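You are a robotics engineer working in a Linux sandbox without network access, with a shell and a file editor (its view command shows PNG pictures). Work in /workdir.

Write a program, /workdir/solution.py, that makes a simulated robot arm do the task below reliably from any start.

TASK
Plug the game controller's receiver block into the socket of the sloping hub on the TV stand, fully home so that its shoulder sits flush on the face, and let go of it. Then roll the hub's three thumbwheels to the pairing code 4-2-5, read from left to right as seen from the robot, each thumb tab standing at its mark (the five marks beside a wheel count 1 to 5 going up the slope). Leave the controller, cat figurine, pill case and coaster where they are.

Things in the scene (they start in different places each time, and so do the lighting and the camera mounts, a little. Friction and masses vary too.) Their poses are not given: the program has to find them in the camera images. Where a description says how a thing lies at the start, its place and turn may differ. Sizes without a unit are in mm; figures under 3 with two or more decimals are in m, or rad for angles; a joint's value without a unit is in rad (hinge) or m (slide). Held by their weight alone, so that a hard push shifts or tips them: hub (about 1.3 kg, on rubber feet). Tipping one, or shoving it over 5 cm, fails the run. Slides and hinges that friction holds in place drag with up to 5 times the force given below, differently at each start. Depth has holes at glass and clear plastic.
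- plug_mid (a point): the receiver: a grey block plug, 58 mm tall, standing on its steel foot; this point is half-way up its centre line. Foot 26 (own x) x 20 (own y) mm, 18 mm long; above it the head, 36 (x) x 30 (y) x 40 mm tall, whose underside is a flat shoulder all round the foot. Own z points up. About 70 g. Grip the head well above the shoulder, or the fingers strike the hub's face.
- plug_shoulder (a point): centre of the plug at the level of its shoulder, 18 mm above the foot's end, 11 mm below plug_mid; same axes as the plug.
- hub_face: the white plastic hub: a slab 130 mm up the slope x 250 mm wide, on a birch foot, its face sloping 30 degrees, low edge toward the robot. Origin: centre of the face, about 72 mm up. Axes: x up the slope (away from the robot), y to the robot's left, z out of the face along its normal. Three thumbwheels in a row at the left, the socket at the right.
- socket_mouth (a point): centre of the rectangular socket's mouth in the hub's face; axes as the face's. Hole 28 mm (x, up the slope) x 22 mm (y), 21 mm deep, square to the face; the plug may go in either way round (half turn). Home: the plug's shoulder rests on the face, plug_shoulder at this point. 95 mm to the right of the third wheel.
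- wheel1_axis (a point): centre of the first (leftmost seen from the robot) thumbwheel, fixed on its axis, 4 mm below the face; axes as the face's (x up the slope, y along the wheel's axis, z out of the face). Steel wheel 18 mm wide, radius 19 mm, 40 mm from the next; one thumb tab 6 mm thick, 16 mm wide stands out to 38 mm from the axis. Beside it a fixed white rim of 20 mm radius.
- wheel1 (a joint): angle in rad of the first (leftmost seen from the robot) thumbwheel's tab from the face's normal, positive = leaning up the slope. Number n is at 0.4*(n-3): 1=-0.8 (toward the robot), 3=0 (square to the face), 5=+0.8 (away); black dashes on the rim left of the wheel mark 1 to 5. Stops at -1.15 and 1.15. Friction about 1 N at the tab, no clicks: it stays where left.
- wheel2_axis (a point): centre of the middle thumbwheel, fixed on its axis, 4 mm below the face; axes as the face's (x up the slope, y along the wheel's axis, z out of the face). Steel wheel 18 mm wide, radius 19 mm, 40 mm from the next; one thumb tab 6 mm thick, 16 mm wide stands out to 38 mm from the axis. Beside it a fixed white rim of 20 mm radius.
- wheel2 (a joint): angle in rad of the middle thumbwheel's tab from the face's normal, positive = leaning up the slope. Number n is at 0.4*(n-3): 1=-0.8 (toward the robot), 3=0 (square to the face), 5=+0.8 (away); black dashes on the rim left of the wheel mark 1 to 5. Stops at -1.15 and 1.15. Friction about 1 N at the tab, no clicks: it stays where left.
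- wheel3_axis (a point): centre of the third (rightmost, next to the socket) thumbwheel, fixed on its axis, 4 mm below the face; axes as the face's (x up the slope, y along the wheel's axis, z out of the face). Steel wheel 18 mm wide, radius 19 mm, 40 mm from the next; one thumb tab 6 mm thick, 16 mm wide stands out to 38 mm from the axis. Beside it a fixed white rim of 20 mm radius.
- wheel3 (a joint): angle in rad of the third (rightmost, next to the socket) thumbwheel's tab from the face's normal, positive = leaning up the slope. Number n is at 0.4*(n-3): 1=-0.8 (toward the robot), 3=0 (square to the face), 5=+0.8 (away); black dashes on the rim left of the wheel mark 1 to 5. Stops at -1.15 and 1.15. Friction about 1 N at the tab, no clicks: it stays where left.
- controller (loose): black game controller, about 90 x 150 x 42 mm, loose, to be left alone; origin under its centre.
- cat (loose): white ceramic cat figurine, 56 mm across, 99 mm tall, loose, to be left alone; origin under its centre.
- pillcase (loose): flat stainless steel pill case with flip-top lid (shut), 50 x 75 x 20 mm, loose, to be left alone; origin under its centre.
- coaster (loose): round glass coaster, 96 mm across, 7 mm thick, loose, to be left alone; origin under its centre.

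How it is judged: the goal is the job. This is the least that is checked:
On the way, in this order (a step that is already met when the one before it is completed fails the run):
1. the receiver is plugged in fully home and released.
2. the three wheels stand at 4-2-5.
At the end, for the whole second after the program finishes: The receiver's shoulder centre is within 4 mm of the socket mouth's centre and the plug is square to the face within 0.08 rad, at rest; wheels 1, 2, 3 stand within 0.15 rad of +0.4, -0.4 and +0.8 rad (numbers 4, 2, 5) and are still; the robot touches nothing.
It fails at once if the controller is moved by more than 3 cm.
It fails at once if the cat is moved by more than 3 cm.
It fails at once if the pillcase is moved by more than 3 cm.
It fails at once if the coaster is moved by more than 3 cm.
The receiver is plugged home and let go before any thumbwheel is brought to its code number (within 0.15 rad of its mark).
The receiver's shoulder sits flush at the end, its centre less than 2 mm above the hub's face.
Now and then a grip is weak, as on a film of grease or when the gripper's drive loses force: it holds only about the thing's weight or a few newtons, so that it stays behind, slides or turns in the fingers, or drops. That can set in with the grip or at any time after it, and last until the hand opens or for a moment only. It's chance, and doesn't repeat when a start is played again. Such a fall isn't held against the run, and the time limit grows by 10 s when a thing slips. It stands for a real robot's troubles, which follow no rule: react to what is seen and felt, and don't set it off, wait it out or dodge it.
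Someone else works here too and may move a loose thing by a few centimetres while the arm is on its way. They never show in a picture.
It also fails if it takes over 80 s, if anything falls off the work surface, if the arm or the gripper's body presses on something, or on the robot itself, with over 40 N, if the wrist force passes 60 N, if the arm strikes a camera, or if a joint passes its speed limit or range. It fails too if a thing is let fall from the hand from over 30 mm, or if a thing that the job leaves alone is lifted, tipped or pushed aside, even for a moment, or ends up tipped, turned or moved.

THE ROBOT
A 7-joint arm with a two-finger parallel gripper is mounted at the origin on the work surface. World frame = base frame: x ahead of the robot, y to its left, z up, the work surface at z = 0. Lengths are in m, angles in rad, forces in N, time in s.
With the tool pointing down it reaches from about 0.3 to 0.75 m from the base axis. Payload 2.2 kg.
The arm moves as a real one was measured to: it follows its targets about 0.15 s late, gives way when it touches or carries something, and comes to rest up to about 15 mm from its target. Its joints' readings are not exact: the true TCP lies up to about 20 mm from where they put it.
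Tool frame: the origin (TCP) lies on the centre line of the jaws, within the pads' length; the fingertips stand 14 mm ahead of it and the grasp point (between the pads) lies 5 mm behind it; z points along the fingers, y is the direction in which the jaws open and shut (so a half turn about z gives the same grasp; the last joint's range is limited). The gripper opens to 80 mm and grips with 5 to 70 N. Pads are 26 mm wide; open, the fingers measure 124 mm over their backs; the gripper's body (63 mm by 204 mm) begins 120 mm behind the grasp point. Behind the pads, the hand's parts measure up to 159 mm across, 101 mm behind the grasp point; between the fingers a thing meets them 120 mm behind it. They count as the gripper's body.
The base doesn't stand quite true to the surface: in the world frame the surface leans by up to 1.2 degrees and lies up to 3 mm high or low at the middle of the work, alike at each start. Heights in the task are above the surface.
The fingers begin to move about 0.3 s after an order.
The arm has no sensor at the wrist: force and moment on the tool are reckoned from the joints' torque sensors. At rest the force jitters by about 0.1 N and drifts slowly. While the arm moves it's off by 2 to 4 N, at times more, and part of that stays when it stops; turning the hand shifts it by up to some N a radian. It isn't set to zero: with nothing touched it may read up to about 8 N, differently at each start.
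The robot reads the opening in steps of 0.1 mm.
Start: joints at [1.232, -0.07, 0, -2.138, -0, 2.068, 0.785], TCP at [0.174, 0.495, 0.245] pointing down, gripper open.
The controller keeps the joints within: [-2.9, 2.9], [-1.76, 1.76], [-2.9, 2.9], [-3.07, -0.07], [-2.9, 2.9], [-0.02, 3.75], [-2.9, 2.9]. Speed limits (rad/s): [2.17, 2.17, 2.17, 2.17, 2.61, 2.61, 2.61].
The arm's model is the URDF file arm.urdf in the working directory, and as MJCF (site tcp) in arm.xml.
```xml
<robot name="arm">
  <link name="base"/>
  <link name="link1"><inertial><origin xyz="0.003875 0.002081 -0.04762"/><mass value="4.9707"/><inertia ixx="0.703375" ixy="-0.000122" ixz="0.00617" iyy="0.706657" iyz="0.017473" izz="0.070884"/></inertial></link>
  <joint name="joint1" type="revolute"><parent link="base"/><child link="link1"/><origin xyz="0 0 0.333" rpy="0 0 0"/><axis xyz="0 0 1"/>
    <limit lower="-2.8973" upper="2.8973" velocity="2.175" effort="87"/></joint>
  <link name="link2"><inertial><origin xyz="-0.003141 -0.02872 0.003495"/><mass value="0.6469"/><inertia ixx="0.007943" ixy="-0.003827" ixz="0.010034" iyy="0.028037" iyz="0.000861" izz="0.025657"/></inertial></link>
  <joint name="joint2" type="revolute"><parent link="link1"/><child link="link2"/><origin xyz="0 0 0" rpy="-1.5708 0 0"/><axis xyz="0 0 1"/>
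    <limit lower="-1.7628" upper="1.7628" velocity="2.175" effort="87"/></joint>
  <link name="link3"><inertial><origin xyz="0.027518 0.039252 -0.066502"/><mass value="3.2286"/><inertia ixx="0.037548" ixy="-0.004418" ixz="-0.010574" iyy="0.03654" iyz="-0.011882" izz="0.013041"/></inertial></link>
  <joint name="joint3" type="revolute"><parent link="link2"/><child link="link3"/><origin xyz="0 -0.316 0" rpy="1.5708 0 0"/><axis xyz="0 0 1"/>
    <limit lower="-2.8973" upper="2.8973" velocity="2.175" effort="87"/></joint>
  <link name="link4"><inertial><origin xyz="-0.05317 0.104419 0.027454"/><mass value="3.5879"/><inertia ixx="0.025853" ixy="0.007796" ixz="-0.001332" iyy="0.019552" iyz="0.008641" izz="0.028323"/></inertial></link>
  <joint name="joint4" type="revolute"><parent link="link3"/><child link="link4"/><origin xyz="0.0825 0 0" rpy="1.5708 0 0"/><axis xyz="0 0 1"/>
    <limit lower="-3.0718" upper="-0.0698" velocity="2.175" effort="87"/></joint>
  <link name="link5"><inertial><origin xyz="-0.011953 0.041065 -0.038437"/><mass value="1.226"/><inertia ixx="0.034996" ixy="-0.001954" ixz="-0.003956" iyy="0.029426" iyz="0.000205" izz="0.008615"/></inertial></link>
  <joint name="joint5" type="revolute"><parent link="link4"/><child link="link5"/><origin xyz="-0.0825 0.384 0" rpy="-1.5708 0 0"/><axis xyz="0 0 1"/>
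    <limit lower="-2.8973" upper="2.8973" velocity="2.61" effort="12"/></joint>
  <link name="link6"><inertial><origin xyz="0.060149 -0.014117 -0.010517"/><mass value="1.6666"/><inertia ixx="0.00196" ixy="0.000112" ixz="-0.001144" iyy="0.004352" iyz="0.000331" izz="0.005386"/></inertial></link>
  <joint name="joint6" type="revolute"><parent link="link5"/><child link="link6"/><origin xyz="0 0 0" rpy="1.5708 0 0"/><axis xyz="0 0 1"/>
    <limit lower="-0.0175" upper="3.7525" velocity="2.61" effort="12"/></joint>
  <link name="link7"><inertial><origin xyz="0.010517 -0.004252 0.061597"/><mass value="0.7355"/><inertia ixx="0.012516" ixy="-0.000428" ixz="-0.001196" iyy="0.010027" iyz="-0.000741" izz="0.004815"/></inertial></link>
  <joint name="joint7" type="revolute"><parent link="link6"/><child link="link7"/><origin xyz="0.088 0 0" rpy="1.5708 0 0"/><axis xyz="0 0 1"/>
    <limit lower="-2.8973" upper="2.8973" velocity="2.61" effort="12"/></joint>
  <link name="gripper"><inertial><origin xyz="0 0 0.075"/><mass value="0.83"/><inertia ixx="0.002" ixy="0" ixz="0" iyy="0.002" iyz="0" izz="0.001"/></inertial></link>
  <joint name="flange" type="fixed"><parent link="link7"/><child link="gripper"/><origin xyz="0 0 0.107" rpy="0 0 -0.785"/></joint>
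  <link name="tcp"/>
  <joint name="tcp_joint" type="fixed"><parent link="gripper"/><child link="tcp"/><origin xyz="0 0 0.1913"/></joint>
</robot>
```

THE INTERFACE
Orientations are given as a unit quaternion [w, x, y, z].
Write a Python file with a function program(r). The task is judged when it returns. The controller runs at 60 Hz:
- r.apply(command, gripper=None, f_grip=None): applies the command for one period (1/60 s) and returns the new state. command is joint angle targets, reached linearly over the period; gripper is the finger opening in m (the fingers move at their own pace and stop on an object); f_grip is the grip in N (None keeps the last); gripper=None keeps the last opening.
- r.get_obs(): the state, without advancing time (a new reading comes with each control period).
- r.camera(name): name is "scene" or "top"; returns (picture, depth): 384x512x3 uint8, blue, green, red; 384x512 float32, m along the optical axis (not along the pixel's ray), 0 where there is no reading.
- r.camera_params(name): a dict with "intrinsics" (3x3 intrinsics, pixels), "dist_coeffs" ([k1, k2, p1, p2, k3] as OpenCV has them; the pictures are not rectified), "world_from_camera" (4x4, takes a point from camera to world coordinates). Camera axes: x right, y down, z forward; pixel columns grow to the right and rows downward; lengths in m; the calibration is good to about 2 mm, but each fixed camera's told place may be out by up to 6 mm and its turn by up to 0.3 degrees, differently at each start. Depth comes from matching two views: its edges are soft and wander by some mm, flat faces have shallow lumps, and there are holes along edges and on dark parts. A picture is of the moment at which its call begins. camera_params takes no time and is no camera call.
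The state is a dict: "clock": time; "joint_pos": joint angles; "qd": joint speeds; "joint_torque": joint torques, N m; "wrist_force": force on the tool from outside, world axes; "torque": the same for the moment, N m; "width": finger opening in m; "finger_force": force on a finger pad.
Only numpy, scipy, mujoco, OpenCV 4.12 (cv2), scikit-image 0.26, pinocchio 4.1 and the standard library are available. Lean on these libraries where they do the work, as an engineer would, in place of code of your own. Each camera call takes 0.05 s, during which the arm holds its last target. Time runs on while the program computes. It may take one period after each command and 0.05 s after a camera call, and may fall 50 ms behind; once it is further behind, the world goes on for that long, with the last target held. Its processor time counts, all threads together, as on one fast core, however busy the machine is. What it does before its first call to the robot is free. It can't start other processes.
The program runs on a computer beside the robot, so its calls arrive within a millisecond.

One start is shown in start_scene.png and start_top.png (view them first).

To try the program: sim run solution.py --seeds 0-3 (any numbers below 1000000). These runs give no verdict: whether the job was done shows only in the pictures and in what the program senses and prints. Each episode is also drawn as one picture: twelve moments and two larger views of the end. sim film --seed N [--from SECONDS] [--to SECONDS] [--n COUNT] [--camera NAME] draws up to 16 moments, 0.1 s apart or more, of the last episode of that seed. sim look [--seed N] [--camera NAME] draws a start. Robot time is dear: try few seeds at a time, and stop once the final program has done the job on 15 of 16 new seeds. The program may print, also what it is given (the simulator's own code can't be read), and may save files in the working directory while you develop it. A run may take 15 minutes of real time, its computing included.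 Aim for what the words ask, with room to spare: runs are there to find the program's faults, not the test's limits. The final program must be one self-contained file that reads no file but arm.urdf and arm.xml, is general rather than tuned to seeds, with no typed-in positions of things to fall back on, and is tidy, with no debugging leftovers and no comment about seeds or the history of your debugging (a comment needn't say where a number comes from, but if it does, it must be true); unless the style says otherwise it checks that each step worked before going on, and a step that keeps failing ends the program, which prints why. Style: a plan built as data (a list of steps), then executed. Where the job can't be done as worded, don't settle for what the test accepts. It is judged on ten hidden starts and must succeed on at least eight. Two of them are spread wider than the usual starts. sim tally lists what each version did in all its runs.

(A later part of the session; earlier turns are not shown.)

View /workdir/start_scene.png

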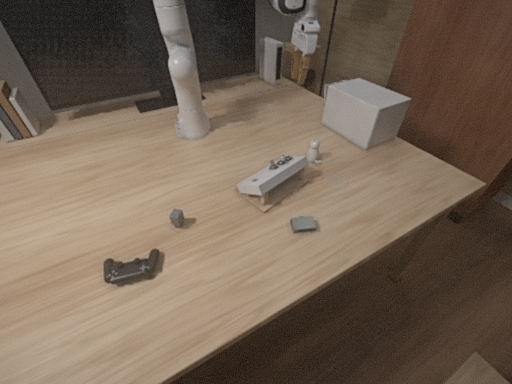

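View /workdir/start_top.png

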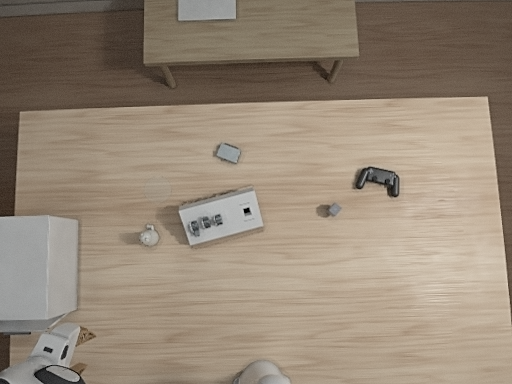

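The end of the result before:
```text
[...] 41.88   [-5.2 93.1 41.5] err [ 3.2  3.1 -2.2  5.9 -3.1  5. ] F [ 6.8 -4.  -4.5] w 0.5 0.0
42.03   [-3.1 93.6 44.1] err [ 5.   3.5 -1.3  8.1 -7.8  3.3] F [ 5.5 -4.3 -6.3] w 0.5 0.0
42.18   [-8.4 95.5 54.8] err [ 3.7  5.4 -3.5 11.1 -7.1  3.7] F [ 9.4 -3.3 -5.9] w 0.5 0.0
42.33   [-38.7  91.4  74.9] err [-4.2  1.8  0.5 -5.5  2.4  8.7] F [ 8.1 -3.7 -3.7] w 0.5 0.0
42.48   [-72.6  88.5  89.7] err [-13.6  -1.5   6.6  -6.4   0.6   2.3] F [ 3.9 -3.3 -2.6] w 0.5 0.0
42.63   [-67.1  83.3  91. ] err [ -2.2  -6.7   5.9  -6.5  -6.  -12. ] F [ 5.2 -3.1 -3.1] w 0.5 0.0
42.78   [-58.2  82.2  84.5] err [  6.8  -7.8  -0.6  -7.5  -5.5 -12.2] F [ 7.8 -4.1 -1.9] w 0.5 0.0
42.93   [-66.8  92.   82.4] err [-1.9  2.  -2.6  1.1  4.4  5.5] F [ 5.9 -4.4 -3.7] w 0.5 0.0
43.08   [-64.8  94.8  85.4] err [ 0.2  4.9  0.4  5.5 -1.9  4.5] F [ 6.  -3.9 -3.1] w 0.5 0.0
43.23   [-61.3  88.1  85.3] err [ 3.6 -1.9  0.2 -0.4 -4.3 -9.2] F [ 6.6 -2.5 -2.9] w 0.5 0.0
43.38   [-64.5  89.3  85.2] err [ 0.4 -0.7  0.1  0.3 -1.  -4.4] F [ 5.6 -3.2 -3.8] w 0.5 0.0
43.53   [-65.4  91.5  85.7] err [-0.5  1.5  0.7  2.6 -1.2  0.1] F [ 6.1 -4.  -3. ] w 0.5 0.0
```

```bash
cd /workdir; cat > dev/ctl2.py <<'E'
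from rp import *
from twin import Twin
x=np.load('dev/twin.npy');L=load(1);S=L['steps'];kin=Kinematics();A=Arm
tt=np.array([s[1]['clock'] for s in S]);AIM=np.array([s[0] for s in S]);Q=np.array([s[1]['joint_pos'] for s in S])
# rebuild the commands of the first part and replay them open loop
I=np.zeros(7);U=[];n=np.searchsorted(tt,13.8)
for k in range(n):
    q=Q[max(k-1,0)];v=(AIM[k]-AIM[max(k-1,0)])*60;e=AIM[max(k-6,0)]-q;J=kin.jacobian(q);I=np.clip(I+3/60*np.clip(e,-.01,.01),-.06,.06)
    K=np.diag(A.STIFFNESS)+J.T@(A.TOOL_STIFFNESS[:,None]*J);D=np.diag(A.DAMPING)+J.T@(A.TOOL_DAMPING[:,None]*J)
    U.append(AIM[k]+.5*np.clip(e,-.05,.05)+I+np.linalg.solve(K,D@v+.7*A.FRICTION*np.tanh(v/.004+e/.002)))
def prep(t,U,Q):
    k=np.round(t*60).astype(int);return k-k[0],U[np.clip(np.searchsorted(k,np.arange(k[0],k[-1]+1),side='right')-1,0,None)],Q
log,shots,P=pickle.load(open('dev/ex.pkl','rb'))
sets=[prep(tt[:n],np.array(U),Q[:n]),prep(np.array([o['clock'] for q,o in log]),np.array([q for q,o in log]),np.array([o['joint_pos'] for q,o in log]))]
x0=x.copy()
def res(x):
    r=[]
    for w,(k,UU,Q) in zip((2,1),sets):
        t=Twin(x,Q[0]);r.append(w*(np.array([t.step(u) for u in UU])[k]-Q)[::3].ravel()*1e3)
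    return np.r_[r[0],r[1],(x-x0)*10]
from multiprocessing import Pool
m=len(sets[0][0][::3])*7
with Pool(4) as p:
  for it in range(7):
    r=res(x);print(it,r[:m].reshape(-1,7).std(0)/2,r[m:-33].reshape(-1,7).std(0))
    J=(np.array(p.map(res,[x+.02*e for e in np.eye(33)]))-r).T/.02
    s=np.linalg.solve(J.T@J+1000*np.eye(33),-J.T@r);x+=s*min(1,.4/abs(s).max())
print(np.exp(x[:26]),np.exp(x[25]),x[26:]);np.save('dev/twin2.npy',x)
E
OMP_NUM_THREADS=1 python dev/ctl2.py
```

```text
0 [4.17 4.78 3.3  4.57 6.02 8.86 4.38] [1.84 2.12 2.69 3.27 1.31 2.26 2.4 ]
1 [3.03 3.56 2.7  4.43 4.72 5.93 3.4 ] [1.83 2.3  2.67 3.68 1.19 2.13 2.46]
2 [2.28 2.83 2.52 4.35 3.28 4.22 2.52] [1.89 2.71 2.63 4.21 1.58 2.33 2.8 ]
3 [1.84 2.6  2.65 4.3  2.36 3.52 1.85] [1.9  3.11 2.66 4.68 2.07 2.52 3.15]
4 [1.89 2.55 2.61 4.24 2.31 3.5  1.72] [1.81 3.23 2.43 4.79 2.16 2.64 3.23]
5 [1.94 2.57 2.57 4.23 2.45 3.46 1.73] [1.79 3.21 2.34 4.84 2.17 2.71 3.15]
6 [1.91 2.55 2.65 4.23 2.35 3.47 1.7 ] [1.73 3.23 2.34 4.81 2.21 2.71 3.21]
[ 98.38  61.67  56.04  44.83 127.84  44.68  21.79   8.42   9.34  10.35   5.59   8.83   3.43   1.85   1.69   1.42   0.98   1.14   2.97   1.64   1.02 560.88  25.56  17.43   3.22   0.08] 0.08389934281464777 [-0.01  1.57  0.31 -1.2  -0.75 -0.33 -0.3 ]
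```

```bash
cd /workdir; cat > dev/ctl3.py <<'E'
from rp import *
from twin import Twin
X=[np.load('dev/twin.npy'),np.load('dev/twin2.npy')];L=load(1);S=L['steps'];kin=Kinematics()
e=np.exp(X[1][:26]);Kq,Dq,Fr=e[:7],e[7:14],e[14:21];Kx=np.repeat(e[21:23],3);Dx=np.repeat(e[23:25],3)
tt=np.array([s[1]['clock'] for s in S]);AIM=np.array([s[0] for s in S]);AIM=AIM[(tt>16.6)&(tt<37)]
PA=np.array([kin.tool(a)[:3,3] for a in AIM]);sp=np.r_[0,np.linalg.norm(np.diff(PA,axis=0),axis=1)*60];slow=ndimage.maximum_filter1d(sp,25,origin=12)<.015
M=np.zeros((7,7))
def run(a):
    kp,ki,ff,fe,ma,Dl,clip=a;out=[]
    for x,sc in((X[0],1),(X[1],.75),(X[1],1.3)):
        y=x.copy();y[14:21]+=np.log(sc);tw=Twin(y,AIM[0],3);q=AIM[0];I=np.zeros(7);E=[];g=lambda k:AIM[max(k,0)]
        for k in range(-40,len(AIM)):
            v=(g(k)-g(k-2))*30;ac=(g(k)-2*g(k-1)+g(k-2))*3600;er=g(k-Dl)-q;J=kin.jacobian(q);mujoco.mj_makeM(kin.model,kin.data);Ma=np.zeros(7);mujoco.mj_mulM(kin.model,kin.data,Ma,ac)
            K=np.diag(Kq)+J.T@(Kx[:,None]*J);D=np.diag(Dq)+J.T@(Dx[:,None]*J)
            I+=ki*np.clip(er,-clip,clip)/60
            q=tw.step(g(k-1)+kp*er+I+np.linalg.solve(K,ma*Ma+D@v+Fr*ff*np.tanh(v/.004+fe*er/.002)))
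            if k>=0:E.append(np.linalg.norm(kin.tool(q)[:3,3]-PA[max(k-Dl+1,0)])*1e3)
        E=np.array(E);out+=[np.sqrt((E**2).mean()),E.max(),E[slow].mean()]
    return a,np.array(out)
from multiprocessing import Pool
import itertools
Ls=[(.5,3,.7,1,0,7,.01)]+[(kp,ki,ff,fe,1,D,c) for kp,ki in((0,2),(.25,2),(.25,3.5),(.5,3)) for ff,fe in((.7,1),(.85,.5),(.85,0)) for D in(6,7) for c in(.003,.01)]
R=Pool(4).map(run,Ls);print(*R[0])
for a,b in sorted(R,key=lambda r:r[1][[0,3,6]].sum()+2*r[1][[2,5,8]].sum())[:22]:print(a,b)
E
OMP_NUM_THREADS=1 python dev/ctl3.py
```

```text
(0.5, 3, 0.7, 1, 0, 7, 0.01) [ 3.77 11.1   0.87  3.26 12.42  0.87  3.63 12.78  0.97]
(0.5, 3, 0.85, 0.5, 1, 7, 0.01) [1.31 4.23 0.51 0.76 2.74 0.39 1.55 5.08 0.57]
(0.5, 3, 0.7, 1, 1, 7, 0.01) [1.44 4.08 0.51 0.64 1.84 0.38 1.82 5.82 0.54]
(0.25, 3.5, 0.85, 0.5, 1, 7, 0.01) [1.47 4.35 0.49 0.81 3.11 0.37 1.71 5.27 0.57]
(0.25, 2, 0.85, 0.5, 1, 7, 0.01) [1.4  4.29 0.56 0.74 2.55 0.4  1.71 5.16 0.63]
(0.25, 3.5, 0.7, 1, 1, 7, 0.01) [1.57 4.33 0.55 0.65 1.88 0.34 2.02 6.45 0.55]
(0.25, 2, 0.7, 1, 1, 7, 0.01) [1.53 4.26 0.57 0.64 1.56 0.42 2.12 6.38 0.72]
(0, 2, 0.85, 0.5, 1, 7, 0.01) [1.79 5.13 0.63 0.82 2.78 0.43 1.97 5.93 0.7 ]
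(0.5, 3, 0.85, 0.5, 1, 7, 0.003) [1.4  3.68 0.64 0.77 2.81 0.4  1.95 4.69 0.99]
(0.5, 3, 0.85, 0, 1, 7, 0.01) [1.61 3.99 0.76 0.84 2.78 0.45 1.85 5.72 0.8 ]
(0.25, 2, 0.85, 0.5, 1, 6, 0.01) [2.2  7.7  0.57 0.95 2.82 0.35 2.09 7.26 0.65]
(0.5, 3, 0.85, 0.5, 1, 6, 0.01) [2.04 7.75 0.49 1.01 2.93 0.47 1.98 6.17 0.81]
(0.5, 3, 0.7, 1, 1, 6, 0.01) [2.19 7.63 0.58 0.99 3.08 0.38 2.18 7.41 0.79]
(0.25, 3.5, 0.85, 0, 1, 7, 0.01) [1.96 5.39 0.84 0.98 3.21 0.5  1.91 5.89 0.73]
(0.25, 3.5, 0.85, 0.5, 1, 6, 0.01) [2.29 8.02 0.62 1.08 2.85 0.36 2.26 7.25 0.78]
(0.5, 3, 0.85, 0.5, 1, 6, 0.003) [1.9  6.33 0.66 0.99 2.9  0.44 2.36 6.55 0.86]
(0.25, 3.5, 0.85, 0.5, 1, 7, 0.003) [1.68 4.29 0.72 0.83 3.29 0.35 2.38 5.57 1.08]
(0, 2, 0.7, 1, 1, 7, 0.01) [1.82 4.75 0.67 0.68 1.71 0.42 2.61 7.35 1.07]
(0.5, 3, 0.7, 1, 1, 7, 0.003) [1.61 4.   0.74 0.64 1.83 0.38 2.39 5.81 1.28]
(0.25, 2, 0.7, 1, 1, 6, 0.01) [2.29 6.77 0.75 1.04 3.09 0.43 2.56 8.76 0.73]
(0.25, 2, 0.85, 0.5, 1, 7, 0.003) [1.45 3.55 0.8  0.76 2.58 0.38 2.28 4.84 1.5 ]
(0.25, 3.5, 0.7, 1, 1, 6, 0.01) [2.38 7.4  0.72 1.07 3.22 0.38 2.55 8.25 0.84]
(0.25, 2, 0.85, 0, 1, 7, 0.01) [1.68 4.67 0.78 0.79 2.65 0.47 2.59 6.96 1.27]
```

```bash
cd /workdir; python - <<'E'
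import sys;sys.path.insert(0,'dev');from ed import *
between("    STIFFNESS = np.array([57.0","    JOINT_SPEED",'''    # The servo's gains, the joints' friction and the delay in periods, as fitted to recorded motion.
    STIFFNESS = np.array([98.0, 62, 56, 45, 128, 45, 22])
    DAMPING = np.array([8.4, 9.3, 10.3, 5.6, 8.8, 3.4, 1.85])
    FRICTION = np.array([1.7, 1.4, 1.0, 1.15, 3.0, 1.65, 1.0])
    TOOL_STIFFNESS, TOOL_DAMPING = np.repeat([560.0, 25.5], 3), np.repeat([17.4, 3.2], 3)
    DELAY = 7
''')
rep('''        speed = (aim - self.path[-1]) / DT
        self.path.append(aim)
''','''        before, now = self.path[-2], self.path[-1]
        speed, acceleration = (aim - before) / (2 * DT), np.clip((aim - 2 * now + before) / DT ** 2, -8, 8)
        self.path.append(aim)
''')
rep('''        torque = D @ speed + 0.7 * self.FRICTION * np.tanh(speed / 0.004 + error / 0.002)
        command = aim + 0.5 *''','''        torque = (self.kinematics.inertial_torque(self.q, acceleration) + D @ speed
                  + 0.8 * self.FRICTION * np.tanh(speed / 0.004 + error / 0.003))
        command = now + 0.4 *''')
rep('''    def solve(self, target, q, rounds=40):''','''    def inertial_torque(self, q, acceleration):
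        self.jacobian(q)
        mujoco.mj_makeM(self.model, self.data)
        torque = np.zeros(7)
        mujoco.mj_mulM(self.model, self.data, torque, acceleration)
        return torque

    def solve(self, target, q, rounds=40):''')
rep("FINGER = [(0, 14), (1, 14), (20, -22), (32, -55), (37.7, -85), (38.7, -108), (0, -108)]","FINGER = [(0, 16), (1, 16), (20, -20), (32, -53), (37.7, -83), (38.7, -106), (0, -106)]")
rep("(points[:, 2] > -104 * MM)","(points[:, 2] > -102 * MM)")
done()
E
cat > dev/touch.py <<'E'

def _touch(self):
    arm=self.arm
    for lean in (0.0,0.2,0.4,0.1):
        corner=carry(pose(turn=(0,lean,0))@DOWN,(HALF_PAD,0,TIP))
        T=self.at_hub(np.array([0.02,-0.035,0.003])-corner,lean)
        if lean==0: arm.move(pose((0,0,0))@T@pose((0,0,-.06)));arm.settle();self.look(hub=True)
        T=self.at_hub(np.array([0.02,-0.035,0.003])-corner,lean)
        arm.move(T,speed=.1);arm.settle(.7*MM);self.look(hub=True)
        H=inv(self.belief.frame('hub'));p=Press(arm,-self.belief.frame('hub')[:3,2]);o=[]
        for i in range(130):
            p.step(12.,.008)
            if i%7==0:o.append('%.1f/%.0f'%(carry(H@arm.tool,(HALF_PAD,0,TIP))[2]*1e3,p.load))
        print(lean,*o);p.ease_off();arm.move(T@pose((0,0,-.006)),speed=.1)
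    arm.move(T@pose((0,0,-.06)))
PLAN.insert(7,Step('touch',_touch))
E
cat solution.py dev/touch.py dev/tail.py > dev/rec_solution.py; sim run dev/rec_solution.py --seeds 1; python dev/s3.py 2 3 19 12
```

```text
seed 1: stopped at 80.00 s: out of time (80.0 s, 0.93 s of it while the program computed)
  peaks (forces smoothed over 0.04 s; joint_speed as a share of its limit): {'wrist_N': 14.94, 'joint_speed': 0.56}
  printed:
      0.6 s  survey: hub at [0.573 0.227 0.268], tabs at -0.47, +0.08, -0.00
      2.9 s  locate plug: on the table at [ 0.365 -0.268  0.017]
      7.7 s  take plug: fingers at 27.9 mm
     10.9 s  present plug: it sits 2.8 mm and 0.01 rad from the planned grip
     15.3 s  insert plug: 16.1 mm deep, 0.1 mm from where it was aimed
     16.9 s  release plug: done
     18.4 s  seat plug: shoulder +1.2 mm off the face, tilt 0.008 rad
    0.0 3.1/-0 2.7/1 2.7/1 2.7/1 2.6/2 2.6/3 2.5/5 2.4/7 2.3/7 2.3/8 2.2/9 2.2/10 2.2/10 2.2/11 2.1/11 2.2/11 2.1/11 2.1/11 2.1/11
    0.2 3.0/0 2.6/0 1.8/2 1.9/3 1.8/3 1.5/5 1.3/6 1.2/7 1.1/8 1.0/9 0.9/9 0.9/10 0.8/10 0.8/11 0.8/11 0.8/11 0.7/11 0.7/11 0.7/11
    0.4 2.8/-0 2.6/-0 2.1/0 1.9/1 1.7/2 1.6/3 1.3/4 1.0/5 0.8/6 0.6/7 0.5/8 0.4/8 0.3/9 0.3/10 0.2/10 0.2/11 0.2/11 0.2/11 0.2/12
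    0.1 2.8/0 2.4/1 1.9/6 1.8/6 1.8/7 1.7/8 1.7/8 1.6/8 1.5/9 1.5/10 1.4/10 1.4/11 1.4/11 1.4/11 1.4/11 1.4/11 1.3/11 1.3/11 1.3/11
     39.3 s  touch: done
     45.1 s  roll wheel 3: failed: the tab reads +0.64 rad, not +0.80
     50.6 s  roll wheel 3: failed: the tab reads +0.43 rad, not +0.80
     56.5 s  roll wheel 3: tab reads +0.78 rad
     62.8 s  roll wheel 2: tab reads -0.45 rad
     68.8 s  roll wheel 1: failed: the tab reads +0.13 rad, not +0.40
     74.5 s  roll wheel 1: failed: the tab reads +0.17 rad, not +0.40
    rec 2
seed 1 drawn, picture: /workdir/pics/film_10_1.png
1 run
Traceback (most recent call last):
  File "/workdir/dev/s3.py", line 2, in <module>
    L=load(sys.argv[1]);b=at(L,0);t0,t1=float(sys.argv[2]),float(sys.argv[3]);n=int(sys.argv[4])
  File "/workdir/dev/rp.py", line 5, in load
    return pickle.load(open('dev/rec/%s.pkl'%k,'rb'))
                       ~~~~^^^^^^^^^^^^^^^^^^^^^^^^^
FileNotFoundError: [Errno 2] No such file or directory: 'dev/rec/2.pkl'
```

```bash
cd /workdir; sim film --seed 1 --from 44.9 --to 74.4 --n 6 --camera top; python -c "
import cv2;print(cv2.imread('pics/part_1_0.png').shape)"; ls pics
```

View /workdir/pics/film_10_1.png

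```text
picture: /workdir/pics/part_1_1.png
film_10_1.png
film_7_0.png
film_8_0.png
film_9_0.png
part_0_0.png
part_1_1.png
[ WARN:0@0.013] global loadsave.cpp:275 findDecoder imread_('pics/part_1_0.png'): can't open/read file: check file path/integrity
Traceback (most recent call last):
  File "<string>", line 2, in <module>
    import cv2;print(cv2.imread('pics/part_1_0.png').shape)
                     ^^^^^^^^^^^^^^^^^^^^^^^^^^^^^^^^^^^^^
AttributeError: 'NoneType' object has no attribute 'shape'
```

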